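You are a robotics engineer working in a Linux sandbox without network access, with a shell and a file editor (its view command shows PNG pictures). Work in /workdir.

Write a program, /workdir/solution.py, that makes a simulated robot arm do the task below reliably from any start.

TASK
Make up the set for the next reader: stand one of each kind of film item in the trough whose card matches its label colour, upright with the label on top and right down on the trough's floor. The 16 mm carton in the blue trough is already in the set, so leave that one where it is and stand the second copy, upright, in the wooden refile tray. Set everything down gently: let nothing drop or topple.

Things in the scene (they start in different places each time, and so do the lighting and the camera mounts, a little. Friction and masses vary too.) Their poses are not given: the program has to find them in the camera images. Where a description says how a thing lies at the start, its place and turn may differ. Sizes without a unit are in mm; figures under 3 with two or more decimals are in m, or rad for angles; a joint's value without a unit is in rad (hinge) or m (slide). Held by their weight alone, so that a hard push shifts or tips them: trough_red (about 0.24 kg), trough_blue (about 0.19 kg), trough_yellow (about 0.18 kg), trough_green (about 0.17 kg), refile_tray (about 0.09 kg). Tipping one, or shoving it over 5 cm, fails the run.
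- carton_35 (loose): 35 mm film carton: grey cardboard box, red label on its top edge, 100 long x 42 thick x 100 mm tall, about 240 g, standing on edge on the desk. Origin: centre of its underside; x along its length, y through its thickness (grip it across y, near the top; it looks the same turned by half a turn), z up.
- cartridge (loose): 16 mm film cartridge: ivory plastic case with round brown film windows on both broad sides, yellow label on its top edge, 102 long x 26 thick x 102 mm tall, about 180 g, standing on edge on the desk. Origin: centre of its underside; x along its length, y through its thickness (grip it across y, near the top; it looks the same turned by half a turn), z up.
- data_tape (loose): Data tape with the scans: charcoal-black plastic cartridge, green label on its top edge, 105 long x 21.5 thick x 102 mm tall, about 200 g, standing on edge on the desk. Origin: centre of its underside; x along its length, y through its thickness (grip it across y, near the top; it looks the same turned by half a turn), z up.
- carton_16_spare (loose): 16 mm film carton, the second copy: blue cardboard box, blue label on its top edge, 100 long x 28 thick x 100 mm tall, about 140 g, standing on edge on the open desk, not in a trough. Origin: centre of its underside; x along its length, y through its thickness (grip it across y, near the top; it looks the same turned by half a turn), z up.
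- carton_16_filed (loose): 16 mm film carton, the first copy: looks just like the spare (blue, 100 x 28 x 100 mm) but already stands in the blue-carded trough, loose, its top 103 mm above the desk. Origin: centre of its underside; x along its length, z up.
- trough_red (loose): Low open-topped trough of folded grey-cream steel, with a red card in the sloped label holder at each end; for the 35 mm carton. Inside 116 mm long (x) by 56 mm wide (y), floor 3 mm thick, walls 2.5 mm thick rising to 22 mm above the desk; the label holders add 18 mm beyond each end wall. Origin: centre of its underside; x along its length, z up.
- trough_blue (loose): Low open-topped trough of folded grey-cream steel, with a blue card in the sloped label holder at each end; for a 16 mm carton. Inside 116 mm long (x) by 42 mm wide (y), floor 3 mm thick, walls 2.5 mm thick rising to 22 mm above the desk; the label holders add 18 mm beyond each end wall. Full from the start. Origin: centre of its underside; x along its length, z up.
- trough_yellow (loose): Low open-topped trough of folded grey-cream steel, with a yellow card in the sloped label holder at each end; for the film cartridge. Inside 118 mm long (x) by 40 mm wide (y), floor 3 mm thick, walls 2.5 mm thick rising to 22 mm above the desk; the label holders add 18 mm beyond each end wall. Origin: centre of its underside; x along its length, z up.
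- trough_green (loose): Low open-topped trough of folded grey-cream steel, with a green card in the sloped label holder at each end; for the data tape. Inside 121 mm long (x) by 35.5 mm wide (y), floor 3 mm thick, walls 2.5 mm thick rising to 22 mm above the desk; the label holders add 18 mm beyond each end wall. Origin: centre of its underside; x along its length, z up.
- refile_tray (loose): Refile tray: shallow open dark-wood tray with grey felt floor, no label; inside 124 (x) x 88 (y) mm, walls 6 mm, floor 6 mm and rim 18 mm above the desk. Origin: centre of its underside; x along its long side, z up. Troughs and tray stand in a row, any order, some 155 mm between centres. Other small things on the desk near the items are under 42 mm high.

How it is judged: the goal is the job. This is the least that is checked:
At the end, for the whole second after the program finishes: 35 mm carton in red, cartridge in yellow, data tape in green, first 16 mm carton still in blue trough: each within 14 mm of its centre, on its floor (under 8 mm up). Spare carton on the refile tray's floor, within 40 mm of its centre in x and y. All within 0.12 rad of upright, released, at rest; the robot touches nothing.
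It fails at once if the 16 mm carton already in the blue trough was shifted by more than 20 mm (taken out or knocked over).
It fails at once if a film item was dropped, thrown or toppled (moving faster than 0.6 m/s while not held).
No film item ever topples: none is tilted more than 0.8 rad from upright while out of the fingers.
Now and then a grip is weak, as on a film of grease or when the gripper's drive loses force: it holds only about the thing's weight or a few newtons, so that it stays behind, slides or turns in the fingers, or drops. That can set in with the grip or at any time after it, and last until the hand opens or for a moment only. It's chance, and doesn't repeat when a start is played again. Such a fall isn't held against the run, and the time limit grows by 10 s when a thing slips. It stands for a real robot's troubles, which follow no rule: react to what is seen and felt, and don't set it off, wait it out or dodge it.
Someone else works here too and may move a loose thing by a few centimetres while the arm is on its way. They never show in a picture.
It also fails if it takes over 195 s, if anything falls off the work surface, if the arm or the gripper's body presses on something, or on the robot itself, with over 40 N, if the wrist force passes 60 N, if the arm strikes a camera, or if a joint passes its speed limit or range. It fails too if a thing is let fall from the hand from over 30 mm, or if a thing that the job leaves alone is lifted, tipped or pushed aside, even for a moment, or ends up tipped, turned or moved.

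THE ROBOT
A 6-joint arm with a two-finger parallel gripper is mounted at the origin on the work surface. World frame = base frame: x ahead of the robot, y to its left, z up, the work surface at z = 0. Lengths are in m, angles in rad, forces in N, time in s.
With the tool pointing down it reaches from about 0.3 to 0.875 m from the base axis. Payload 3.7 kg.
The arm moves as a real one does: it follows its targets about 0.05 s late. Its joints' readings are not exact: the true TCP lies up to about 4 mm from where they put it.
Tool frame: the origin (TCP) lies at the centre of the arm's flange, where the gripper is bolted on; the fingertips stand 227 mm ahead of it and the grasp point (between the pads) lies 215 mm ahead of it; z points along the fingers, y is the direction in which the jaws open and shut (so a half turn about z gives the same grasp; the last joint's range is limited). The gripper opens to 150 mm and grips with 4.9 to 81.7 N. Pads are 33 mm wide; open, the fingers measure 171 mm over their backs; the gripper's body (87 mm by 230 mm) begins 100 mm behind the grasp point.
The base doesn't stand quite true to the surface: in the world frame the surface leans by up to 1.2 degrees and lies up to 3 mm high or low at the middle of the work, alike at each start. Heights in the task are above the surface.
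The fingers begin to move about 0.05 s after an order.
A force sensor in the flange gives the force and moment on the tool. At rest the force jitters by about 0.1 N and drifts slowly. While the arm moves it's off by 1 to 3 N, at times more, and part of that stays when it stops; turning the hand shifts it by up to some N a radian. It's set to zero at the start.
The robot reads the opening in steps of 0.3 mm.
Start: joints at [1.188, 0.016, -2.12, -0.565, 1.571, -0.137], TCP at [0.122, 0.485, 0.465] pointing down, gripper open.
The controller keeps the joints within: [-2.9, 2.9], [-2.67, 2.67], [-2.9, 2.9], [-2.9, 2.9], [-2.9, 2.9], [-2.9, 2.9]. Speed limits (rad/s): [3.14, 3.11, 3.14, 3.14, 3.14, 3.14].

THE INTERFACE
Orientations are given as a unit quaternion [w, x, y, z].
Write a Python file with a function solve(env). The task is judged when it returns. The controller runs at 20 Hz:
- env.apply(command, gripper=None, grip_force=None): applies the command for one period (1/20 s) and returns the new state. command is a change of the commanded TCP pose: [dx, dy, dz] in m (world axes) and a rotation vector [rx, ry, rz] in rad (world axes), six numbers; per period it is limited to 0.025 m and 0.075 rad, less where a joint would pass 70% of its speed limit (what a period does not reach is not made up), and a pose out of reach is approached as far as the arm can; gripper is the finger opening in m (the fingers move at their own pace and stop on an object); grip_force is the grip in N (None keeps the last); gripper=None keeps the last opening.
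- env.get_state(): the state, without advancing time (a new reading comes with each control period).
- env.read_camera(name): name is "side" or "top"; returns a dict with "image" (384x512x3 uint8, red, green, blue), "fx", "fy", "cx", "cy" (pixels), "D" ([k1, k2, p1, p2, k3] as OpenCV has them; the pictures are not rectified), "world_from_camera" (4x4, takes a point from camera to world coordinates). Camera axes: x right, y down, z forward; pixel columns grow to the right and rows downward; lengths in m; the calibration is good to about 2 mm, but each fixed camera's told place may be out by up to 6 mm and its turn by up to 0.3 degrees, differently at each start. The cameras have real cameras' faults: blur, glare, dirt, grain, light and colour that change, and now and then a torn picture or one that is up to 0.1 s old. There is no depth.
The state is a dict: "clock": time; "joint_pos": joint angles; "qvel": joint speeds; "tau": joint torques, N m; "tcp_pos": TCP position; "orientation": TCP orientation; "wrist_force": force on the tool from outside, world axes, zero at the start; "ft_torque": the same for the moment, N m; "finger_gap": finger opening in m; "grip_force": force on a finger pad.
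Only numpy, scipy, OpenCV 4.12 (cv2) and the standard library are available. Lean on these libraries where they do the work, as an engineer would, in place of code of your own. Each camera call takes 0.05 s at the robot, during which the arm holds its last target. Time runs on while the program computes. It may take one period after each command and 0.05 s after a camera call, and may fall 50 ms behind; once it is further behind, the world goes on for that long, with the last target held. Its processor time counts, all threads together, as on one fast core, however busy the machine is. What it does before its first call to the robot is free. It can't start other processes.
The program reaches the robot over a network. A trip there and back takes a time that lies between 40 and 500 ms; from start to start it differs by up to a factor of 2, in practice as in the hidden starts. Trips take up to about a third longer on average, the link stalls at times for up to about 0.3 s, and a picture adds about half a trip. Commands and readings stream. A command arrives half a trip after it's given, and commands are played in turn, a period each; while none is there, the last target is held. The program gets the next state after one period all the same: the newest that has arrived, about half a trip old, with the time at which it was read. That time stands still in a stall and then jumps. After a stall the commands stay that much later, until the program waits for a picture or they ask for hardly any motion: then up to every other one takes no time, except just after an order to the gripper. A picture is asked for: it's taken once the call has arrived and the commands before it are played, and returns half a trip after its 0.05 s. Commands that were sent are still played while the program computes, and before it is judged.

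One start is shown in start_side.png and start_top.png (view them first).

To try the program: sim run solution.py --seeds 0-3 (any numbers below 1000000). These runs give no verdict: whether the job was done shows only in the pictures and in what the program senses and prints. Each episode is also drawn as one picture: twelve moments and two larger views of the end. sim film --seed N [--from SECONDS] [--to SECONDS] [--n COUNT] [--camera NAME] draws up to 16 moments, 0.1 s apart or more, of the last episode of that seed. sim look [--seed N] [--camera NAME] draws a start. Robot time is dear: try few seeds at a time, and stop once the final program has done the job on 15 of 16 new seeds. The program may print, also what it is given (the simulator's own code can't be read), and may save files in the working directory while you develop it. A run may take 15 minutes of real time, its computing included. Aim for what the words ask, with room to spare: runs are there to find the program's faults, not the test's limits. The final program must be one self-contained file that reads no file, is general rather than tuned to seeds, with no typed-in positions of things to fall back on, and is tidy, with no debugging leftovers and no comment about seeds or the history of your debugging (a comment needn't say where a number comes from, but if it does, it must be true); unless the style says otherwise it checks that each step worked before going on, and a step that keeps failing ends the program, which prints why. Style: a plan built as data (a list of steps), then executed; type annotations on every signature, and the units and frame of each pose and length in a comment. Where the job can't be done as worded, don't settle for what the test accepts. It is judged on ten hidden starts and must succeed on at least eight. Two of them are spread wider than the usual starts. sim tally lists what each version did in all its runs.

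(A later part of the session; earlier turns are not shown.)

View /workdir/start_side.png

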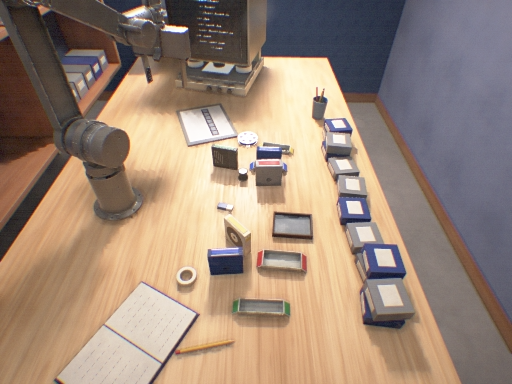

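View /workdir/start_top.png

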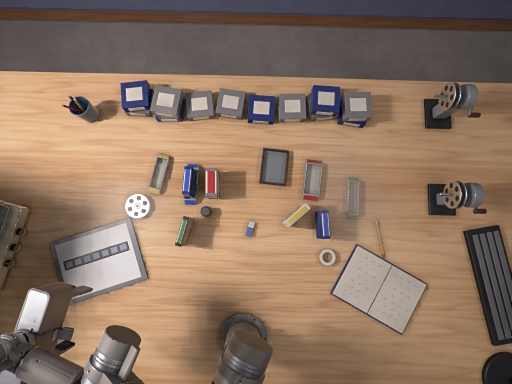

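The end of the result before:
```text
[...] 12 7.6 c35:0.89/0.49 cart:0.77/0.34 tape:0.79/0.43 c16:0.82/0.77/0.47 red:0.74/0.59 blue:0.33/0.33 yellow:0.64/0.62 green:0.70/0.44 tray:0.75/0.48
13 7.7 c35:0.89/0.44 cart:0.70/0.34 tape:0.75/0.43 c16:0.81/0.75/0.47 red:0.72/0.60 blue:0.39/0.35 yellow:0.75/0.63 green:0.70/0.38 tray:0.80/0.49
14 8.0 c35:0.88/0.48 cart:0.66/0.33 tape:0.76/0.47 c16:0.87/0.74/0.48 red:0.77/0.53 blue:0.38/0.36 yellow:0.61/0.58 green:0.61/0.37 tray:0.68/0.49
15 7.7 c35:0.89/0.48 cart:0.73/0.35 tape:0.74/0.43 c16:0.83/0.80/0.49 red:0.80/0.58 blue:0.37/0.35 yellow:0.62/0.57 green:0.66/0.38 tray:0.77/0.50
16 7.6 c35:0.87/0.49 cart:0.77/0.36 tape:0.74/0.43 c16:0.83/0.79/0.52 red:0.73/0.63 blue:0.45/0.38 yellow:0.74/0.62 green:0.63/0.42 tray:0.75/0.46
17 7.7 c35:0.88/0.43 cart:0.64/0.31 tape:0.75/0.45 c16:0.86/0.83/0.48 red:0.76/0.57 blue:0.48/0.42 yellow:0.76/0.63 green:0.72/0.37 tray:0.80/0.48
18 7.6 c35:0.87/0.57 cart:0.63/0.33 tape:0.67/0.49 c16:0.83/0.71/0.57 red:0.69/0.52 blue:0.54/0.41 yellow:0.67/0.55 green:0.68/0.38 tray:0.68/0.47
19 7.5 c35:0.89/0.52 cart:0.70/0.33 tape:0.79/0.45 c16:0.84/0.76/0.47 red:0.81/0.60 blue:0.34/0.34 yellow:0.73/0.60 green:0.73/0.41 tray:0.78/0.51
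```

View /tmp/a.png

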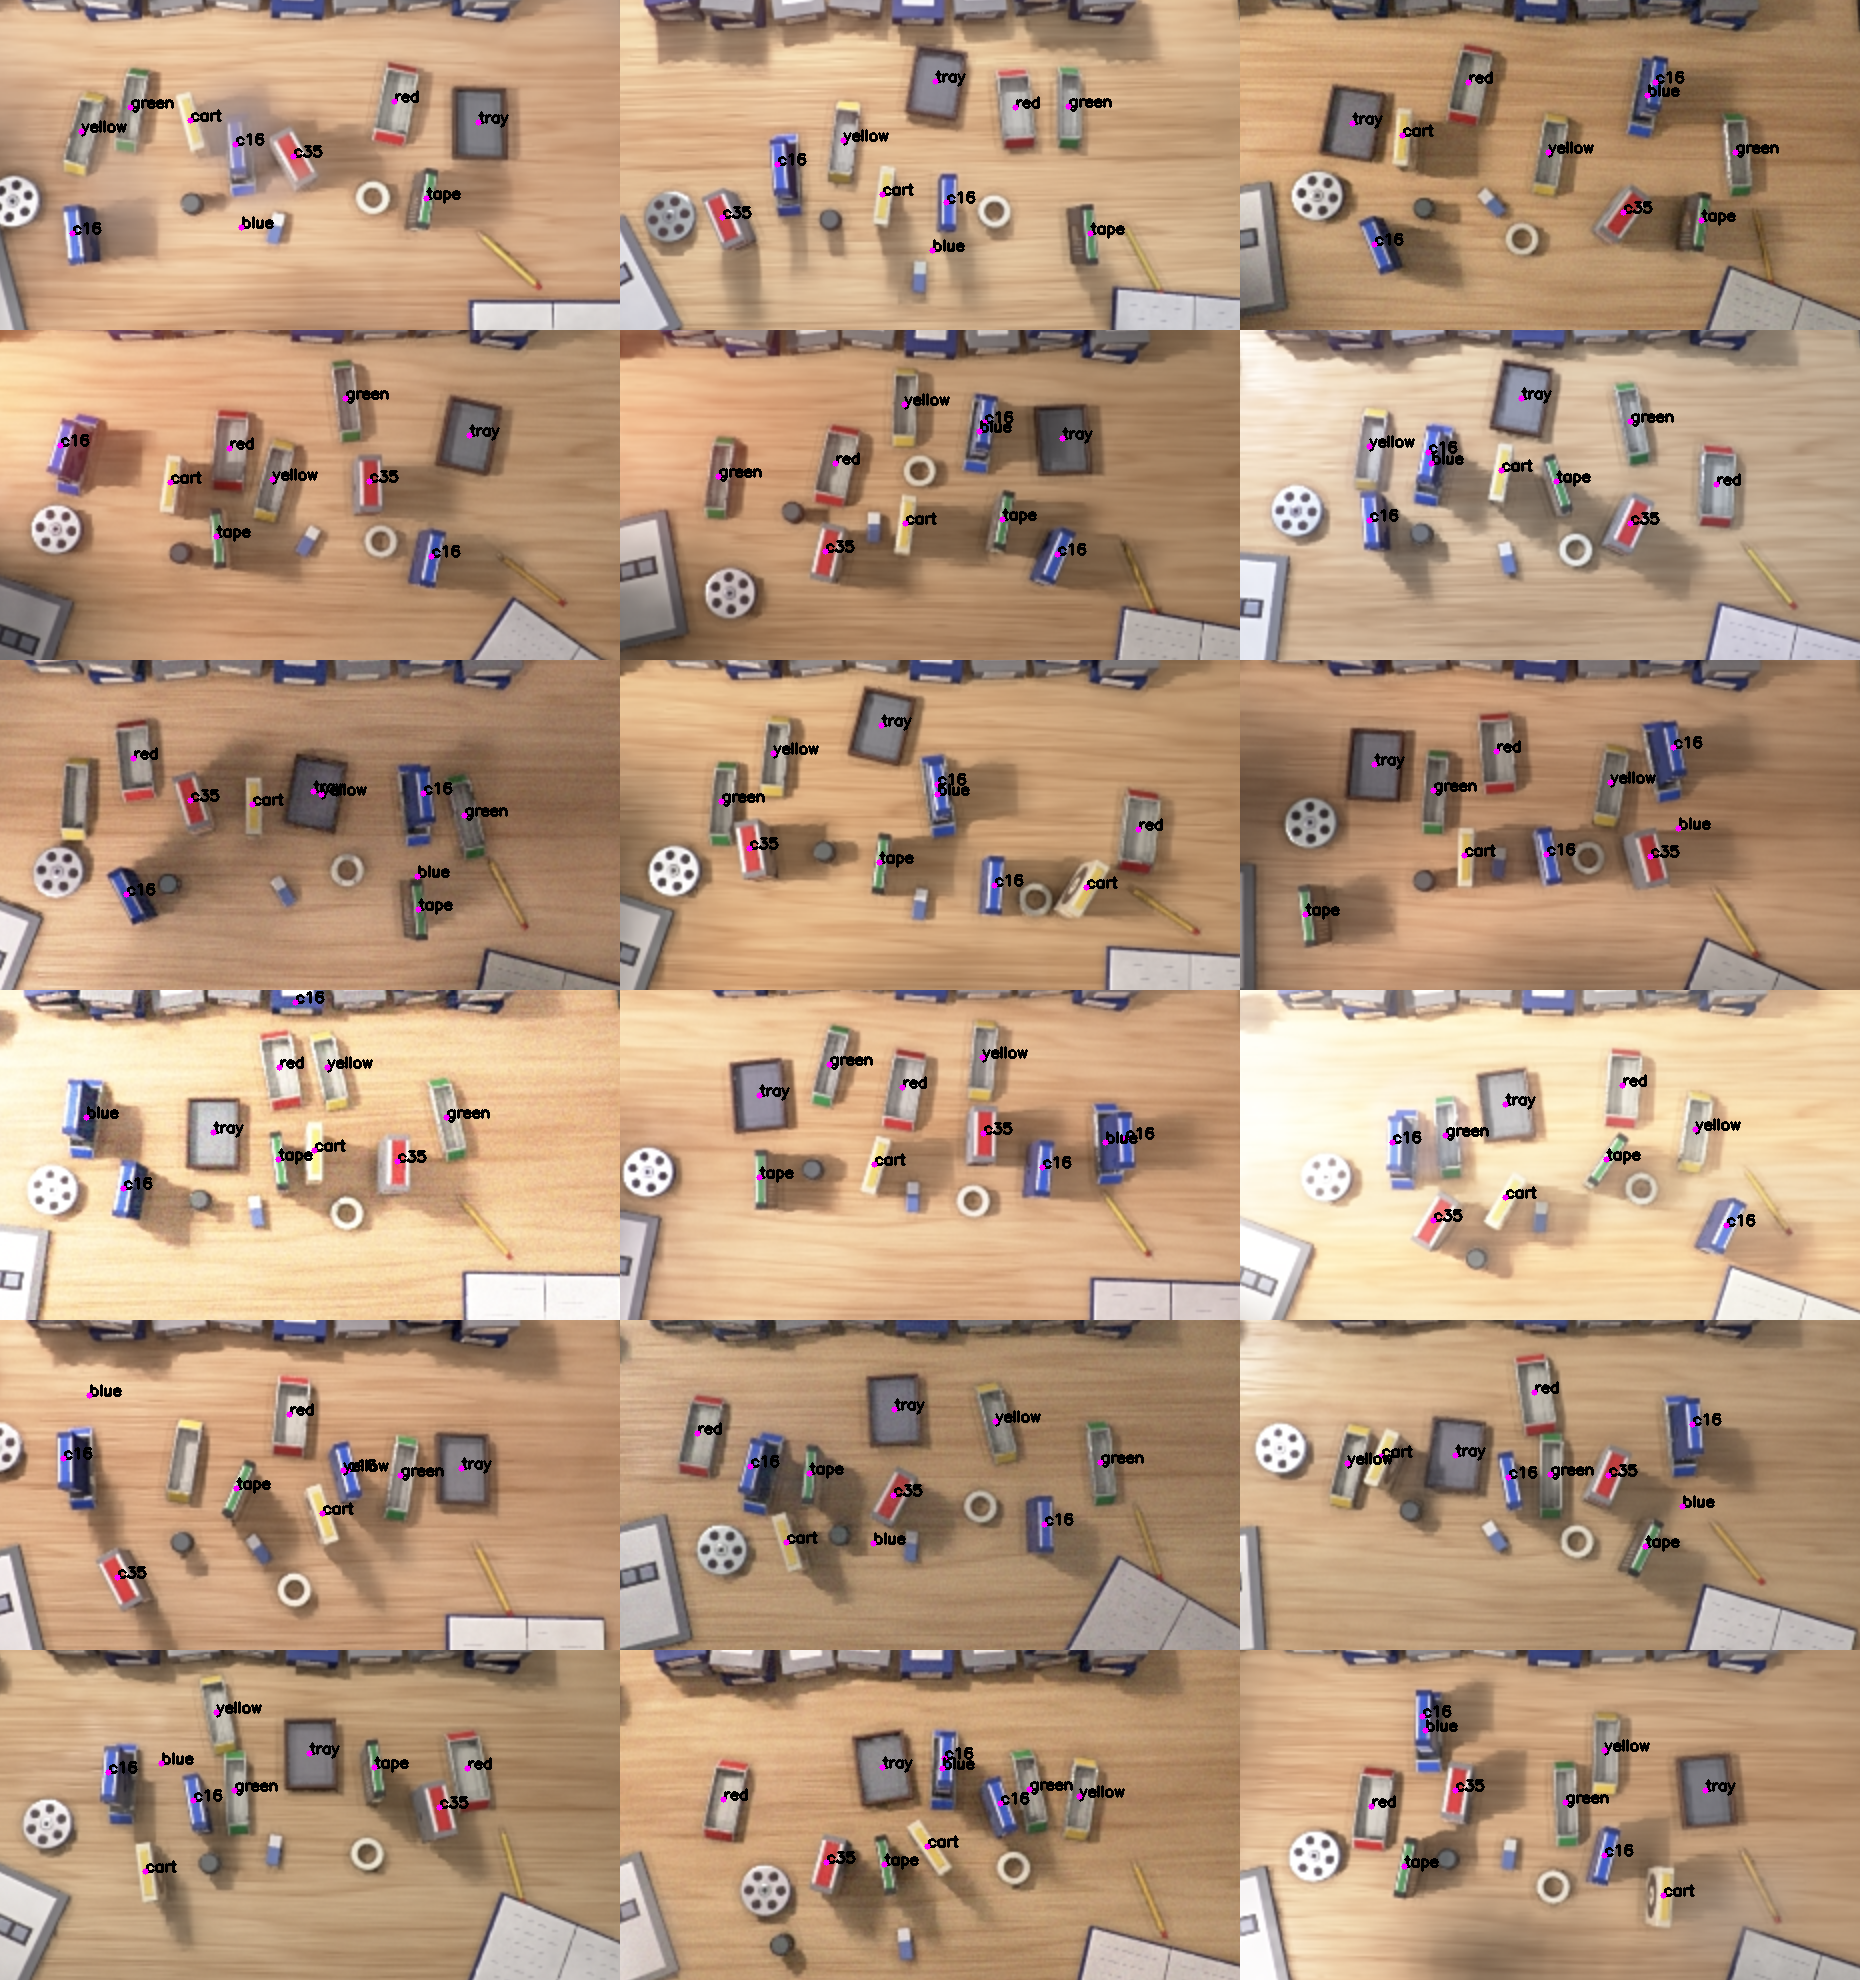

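```bash
cd /workdir; python3 -c "
import pickle;r=pickle.load(open('/tmp/det.pkl','rb'))
for n,c in r[1].items():print(n,[[round(float(x),3) for x in k] for k in c[:2]])
import numpy as np
for n in r[0]:
  a=np.array([r[s][n][0] for s in r]);print(n,a.min(0).round(2),a.max(0).round(2))
"
```

```text
c35 [[0.879, 0.415, 0.314, 0.4], [0.469, 0.535, -0.214, -1.5]]
cart [[0.687, 0.448, 0.035, -0.2], [0.341, 0.487, 0.026, -0.2]]
tape [[0.721, 0.373, -0.319, 0.0], [0.416, 0.433, -0.076, -0.1]]
c16 [[0.851, 0.433, -0.076, 0.0], [0.752, 0.505, 0.218, 0.1]]
red [[0.753, 0.619, -0.217, 0.0], [0.555, 0.67, -0.064, 0.0]]
blue [[0.417, 0.352, -0.052, -0.4], [0.356, 0.499, 0.221, 0.1]]
yellow [[0.623, 0.562, 0.11, -0.1], [0.551, 0.442, -0.079, -0.1]]
green [[0.647, 0.619, -0.319, -0.1], [0.399, 0.562, 0.11, -0.1]]
tray [[0.746, 0.673, -0.067, -0.2], [0.501, 0.622, -0.217, 0.0]]
c35 [ 0.85  0.34 -0.33 -0.6 ] [0.9  0.55 0.31 0.5 ]
cart [ 0.63  0.36 -0.31 -0.5 ] [0.77 0.58 0.26 0.6 ]
tape [ 0.67  0.34 -0.32 -0.6 ] [0.79 0.58 0.34 0.3 ]
c16 [ 0.7   0.36 -0.35 -0.5 ] [0.87 0.57 0.34 0.4 ]
red [ 0.69  0.51 -0.43 -0.2 ] [0.82 0.69 0.39 0.2 ]
blue [ 0.33  0.35 -0.4  -1.5 ] [0.54 0.86 0.55 1.4 ]
yellow [ 0.54  0.53 -0.33 -0.2 ] [0.76 0.7  0.36 0.2 ]
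green [ 0.5   0.51 -0.42 -0.2 ] [0.73 0.69 0.36 0.2 ]
tray [ 0.68  0.55 -0.38 -0.2 ] [0.82 0.7  0.31 0.2 ]
```

```bash
cd /workdir; cat > dev/exp1.py <<'E'
import numpy as np, pickle
from scipy.spatial.transform import Rotation as Rot
def solve(env):
    s=env.get_state(); P=s['tcp_pos'].copy(); R=Rot.from_quat(s['orientation'],scalar_first=True)
    log=[];pics=[];G=[None,None]
    def ap(c):
        s=env.apply(c,gripper=G[0],grip_force=G[1]);log.append((P.copy(),s));return s
    def wait(n):
        for i in range(n): s=ap(np.zeros(6))
        return s
    def mv(x,y,z,yaw,v=.3):
        nonlocal P,R
        T=np.array([x,y,z+.227]);Q=Rot.from_euler('z',yaw)*Rot.from_euler('y',np.pi)
        d=T-P;r=(Q*R.inv()).as_rotvec();n=int(max(np.linalg.norm(d)/v,np.linalg.norm(r)/.9)*1.57*20)+4
        for k in np.diff((1-np.cos(np.linspace(0,np.pi,n+1)))/2): P=P+d*k;ap(np.r_[d*k,r*k])
        R=Q
    def pic(t):
        wait(6);a=env.read_camera('top');b=env.read_camera('side');s=env.get_state();pics.append((t,a,b,s));print(t,s['clock'],s['tcp_pos']-P,s['joint_pos'].round(2),s['wrist_force'].round(2),s['finger_gap'],s['grip_force'])
    def touch(x,y,z,yaw):
        nonlocal P
        mv(x,y,z,yaw);f0=wait(8)['wrist_force'][2]
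        for i in range(120):
            P=P+[0,0,-.0003];s=ap(np.array([0,0,-.0003,0,0,0]))
            if s['wrist_force'][2]-f0>3:break
        print('touch',s['tcp_pos']-[0,0,.227],len(log));
    pic('start');G[0]=.07
    mv(.433,.12,.16,0);pic('standoff')
    mv(.433,-.076,.13,0);pic('hover')
    mv(.433,-.076,.06,0,.1);pic('down');G[:]=[0,20];wait(20);pic('closed')
    mv(.433,-.076,.19,0,.15);pic('up')
    mv(.673,-.067,.19,-.2);pic('over');mv(.673,-.067,.1,-.2,.1);pic('low')
    touch(.673,-.067,.078,-.2);wait(10);pic('in');G[0]=.07;wait(15);mv(.673,-.067,.15,-.2,.1);pic('out')
    G[0]=0.0
    for x,y in ((.72,.28),(.33,.15),(.35,-.18),(.53,-.38),(.72,-.3),(.55,0)):
        mv(x,y,.15,0);touch(x,y,.015,0);mv(x,y,.15,0)
    pickle.dump((log,pics),open('/workdir/data/exp1.pkl','wb'))
E
sim run dev/exp1.py --seeds 1; python3 - <<'E'
import pickle,cv2,numpy as np
log,pics=pickle.load(open('data/exp1.pkl','rb'))
cv2.imwrite('/tmp/a.png',np.vstack([np.hstack([p[1]['image'][:,:,::-1] for p in pics[i:i+3]]) for i in (1,4,7)]))
cv2.imwrite('/tmp/b.png',np.vstack([np.hstack([cv2.resize(p[2]['image'][40:290,150:380,::-1],None,fx=2.5,fy=2.5,interpolation=cv2.INTER_CUBIC) for p in pics[i:i+3]]) for i in (1,4,7)]))
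E
```

View /tmp/a.png

View /tmp/b.png

```text
seed 1: stopped at 7.79 s: the force at the wrist passed 60 N (7.79 s)
  peaks (forces smoothed over 0.04 s; joint_speed as a share of its limit): {'wrist_N': 66.49, 'joint_speed': 0.45}
  printed:
    start 0.7417 [-3.13721709e-06 -3.51560187e-05  9.29332019e-05] [ 1.19  0.02 -2.12 -0.56  1.57 -0.14] [-0.05 -0.13  0.13] 0.15006 0.0
    standoff 4.925 [-0.00668037  0.03648318  0.00048577] [ 0.2   0.07 -2.38 -0.88  1.55 -2.89] [ 0.11  8.43 -0.14] 0.07014999999999999 0.0
    hover 6.9417 [-0.02193093  0.16686247 -0.00076438] [ 0.07  0.09 -2.52 -1.04  1.46 -2.89] [ 0.44  9.19 -0.61] 0.07014999999999999 0.0
seed 1 drawn, picture: /workdir/pics/film_23_1.png
1 run
Traceback (most recent call last):
  File "<stdin>", line 2, in <module>
FileNotFoundError: [Errno 2] No such file or directory: 'data/exp1.pkl'
```

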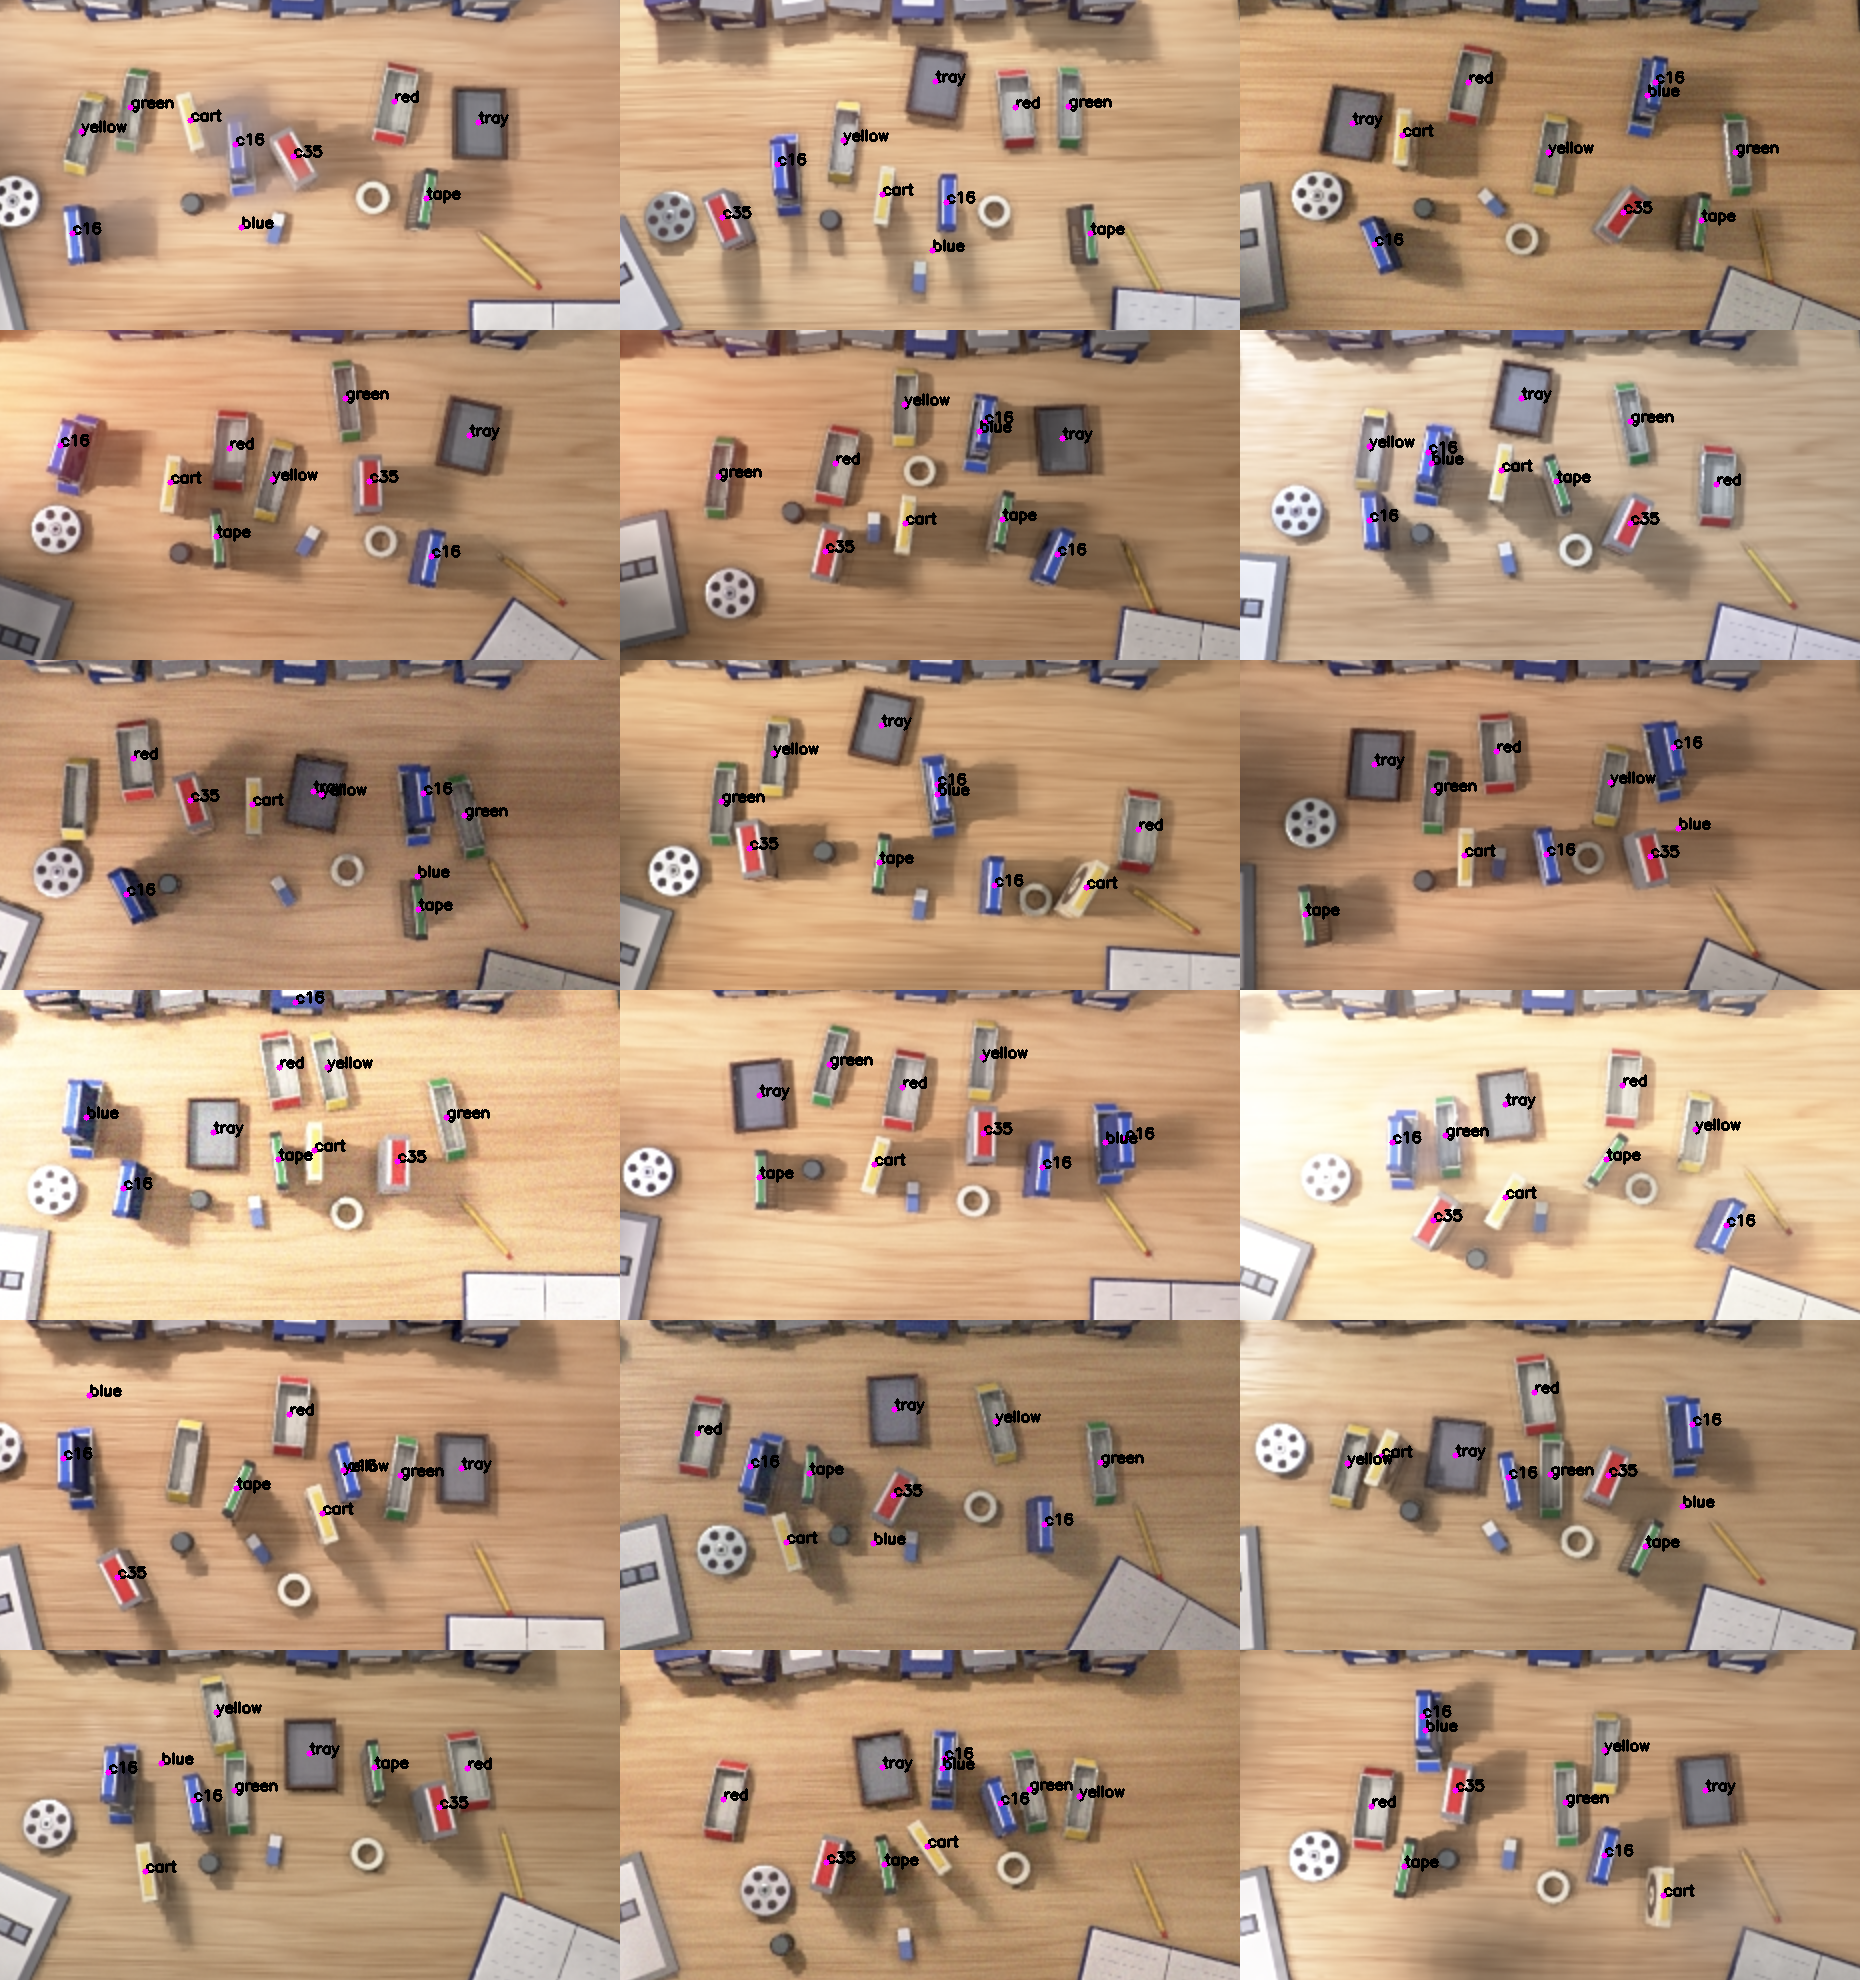

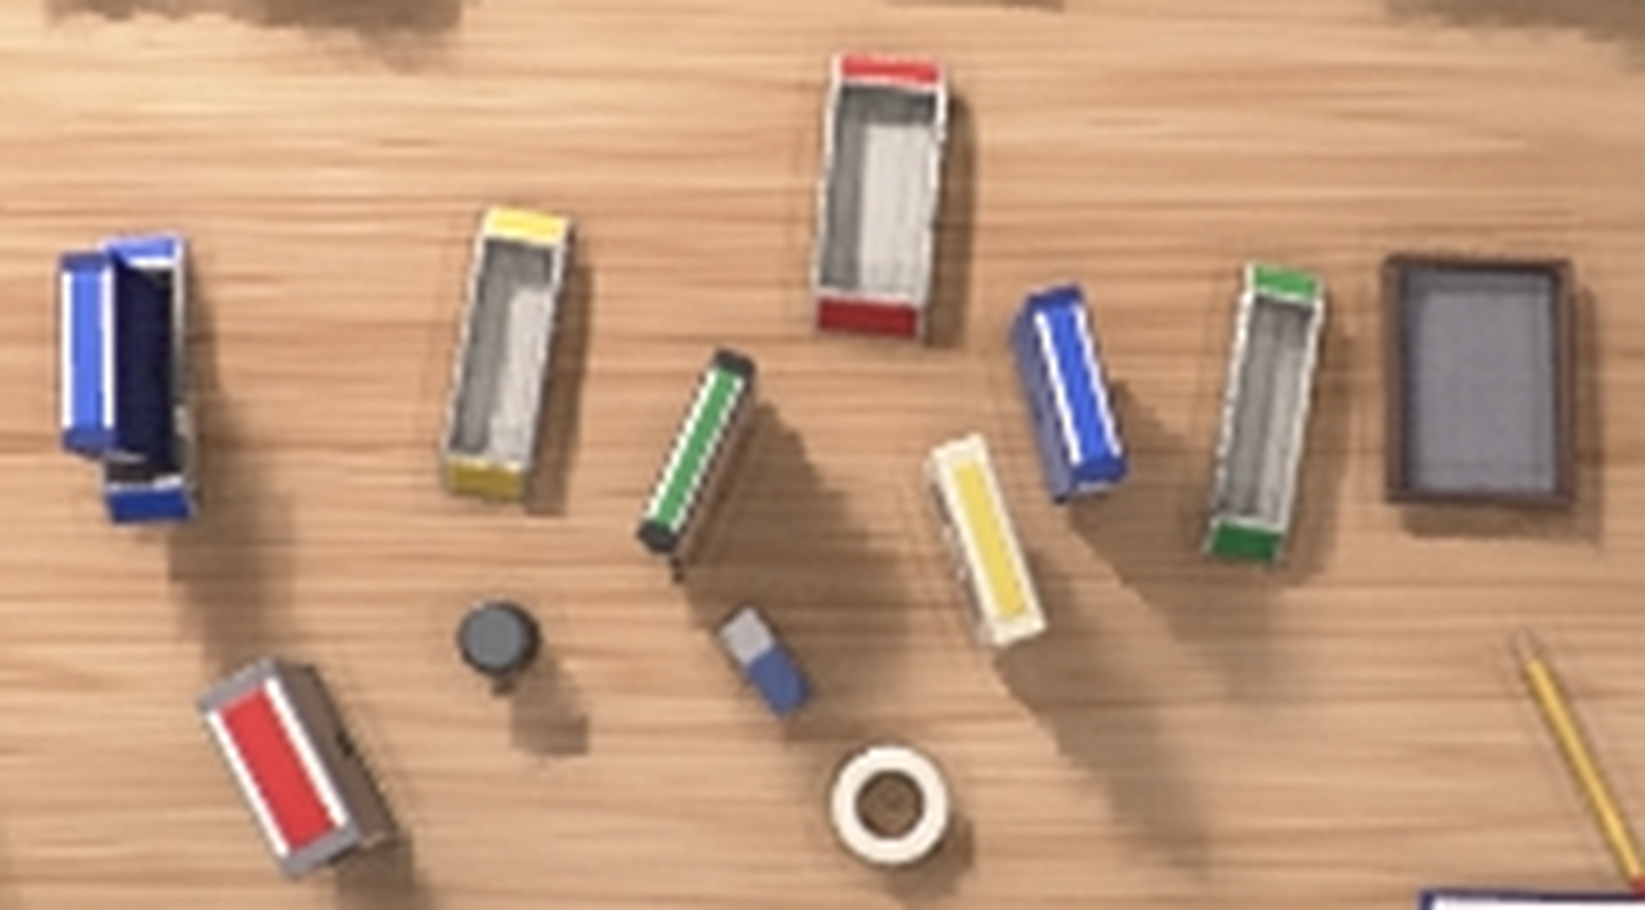

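```bash
cd /workdir; sed -i "s/from_euler('y',np.pi)/from_euler('x',np.pi)/" dev/exp1.py; rm /tmp/a.png /tmp/b.png
sim run dev/exp1.py --seeds 1; python3 - <<'E'
import pickle,cv2,numpy as np
log,pics=pickle.load(open('data/exp1.pkl','rb'))
cv2.imwrite('/tmp/a.png',np.vstack([np.hstack([p[1]['image'][:,:,::-1] for p in pics[i:i+3]]) for i in (1,4,7)]))
cv2.imwrite('/tmp/b.png',np.vstack([np.hstack([cv2.resize(p[2]['image'][40:290,150:380,::-1],None,fx=2.5,fy=2.5,interpolation=cv2.INTER_CUBIC) for p in pics[i:i+3]]) for i in (1,4,7)]))
E
```

View /tmp/a.png

View /tmp/b.png

```text
seed 1: ran (66.48 s)
  peaks (forces smoothed over 0.04 s; joint_speed as a share of its limit): {'wrist_N': 30.83, 'joint_speed': 0.66}
  printed:
    start 0.7417 [-3.13721709e-06 -3.51560187e-05  9.29332019e-05] [ 1.19  0.02 -2.12 -0.56  1.57 -0.14] [-0.05 -0.13  0.13] 0.15006 0.0
    standoff 4.2833 [3.29953548e-05 9.14707322e-05 5.50359652e-04] [ 0.12  0.06 -2.4  -0.88  1.57  0.12] [-6.17  1.13 -0.76] 0.07014999999999999 0.0
    hover 6.3 [7.32501871e-05 2.73743801e-04 6.41984499e-04] [-0.33  0.13 -2.47 -1.03  1.57 -0.33] [-6.97  0.6   0.06] 0.07014999999999999 0.0
    down 8.3833 [9.59560248e-05 2.71044818e-04 6.41218654e-04] [-0.33  0.4  -2.56 -1.38  1.57 -0.33] [-5.58  0.36  1.02] 0.07014999999999999 0.0
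    closed 10.2167 [9.60252990e-05 2.56539305e-04 7.37270222e-04] [-0.33  0.4  -2.56 -1.38  1.57 -0.33] [-6.08  0.19  1.69] 0.027755 19.976736903190613
    up 12.6 [2.26616774e-05 1.67140113e-04 5.57512361e-04] [-0.33 -0.04 -2.36 -0.75  1.57 -0.33] [-6.22  0.   -1.44] 0.027755 19.977216124534607
    over 14.8667 [8.55282084e-05 1.40205336e-04 6.34849819e-04] [-0.2   0.47 -1.68 -0.58  1.57  0.  ] [-7.26  1.66 -2.33] 0.027755 19.976978302001953
    low 17.3083 [8.02435550e-05 1.45054893e-04 4.84349493e-04] [-0.2   0.61 -1.78 -0.82  1.57  0.  ] [-7.48  1.43 -1.02] 0.027755 19.976811110973358
    touch [ 0.67316107 -0.06673252  0.07025101] 310
    in 20.9833 [0.00039041 0.00020818 0.00211431] [-0.2   0.67 -1.8  -0.9   1.57 -0.  ] [-9.72  0.59  7.84] 0.027755 19.972242414951324
    out 24.025 [5.62943972e-05 1.29319708e-04 7.45991566e-04] [-0.2   0.52 -1.74 -0.69  1.57 -0.  ] [-6.54  1.24 -0.37] 0.07014999999999999 0.0
    touch [0.72010188 0.28018404 0.00651365] 477
    touch [ 0.33003131  0.1501615  -0.00082438] 628
    touch [ 0.35001216 -0.17978263 -0.00312656] 778
    touch [ 0.53000342 -0.37985651 -0.0015714 ] 918
    touch [ 0.72006772 -0.2998145   0.00167808] 1040
    touch [5.50011150e-01 1.79908682e-04 1.41668730e-03] 1177
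seed 1 drawn, picture: /workdir/pics/film_24_1.png
1 run
```

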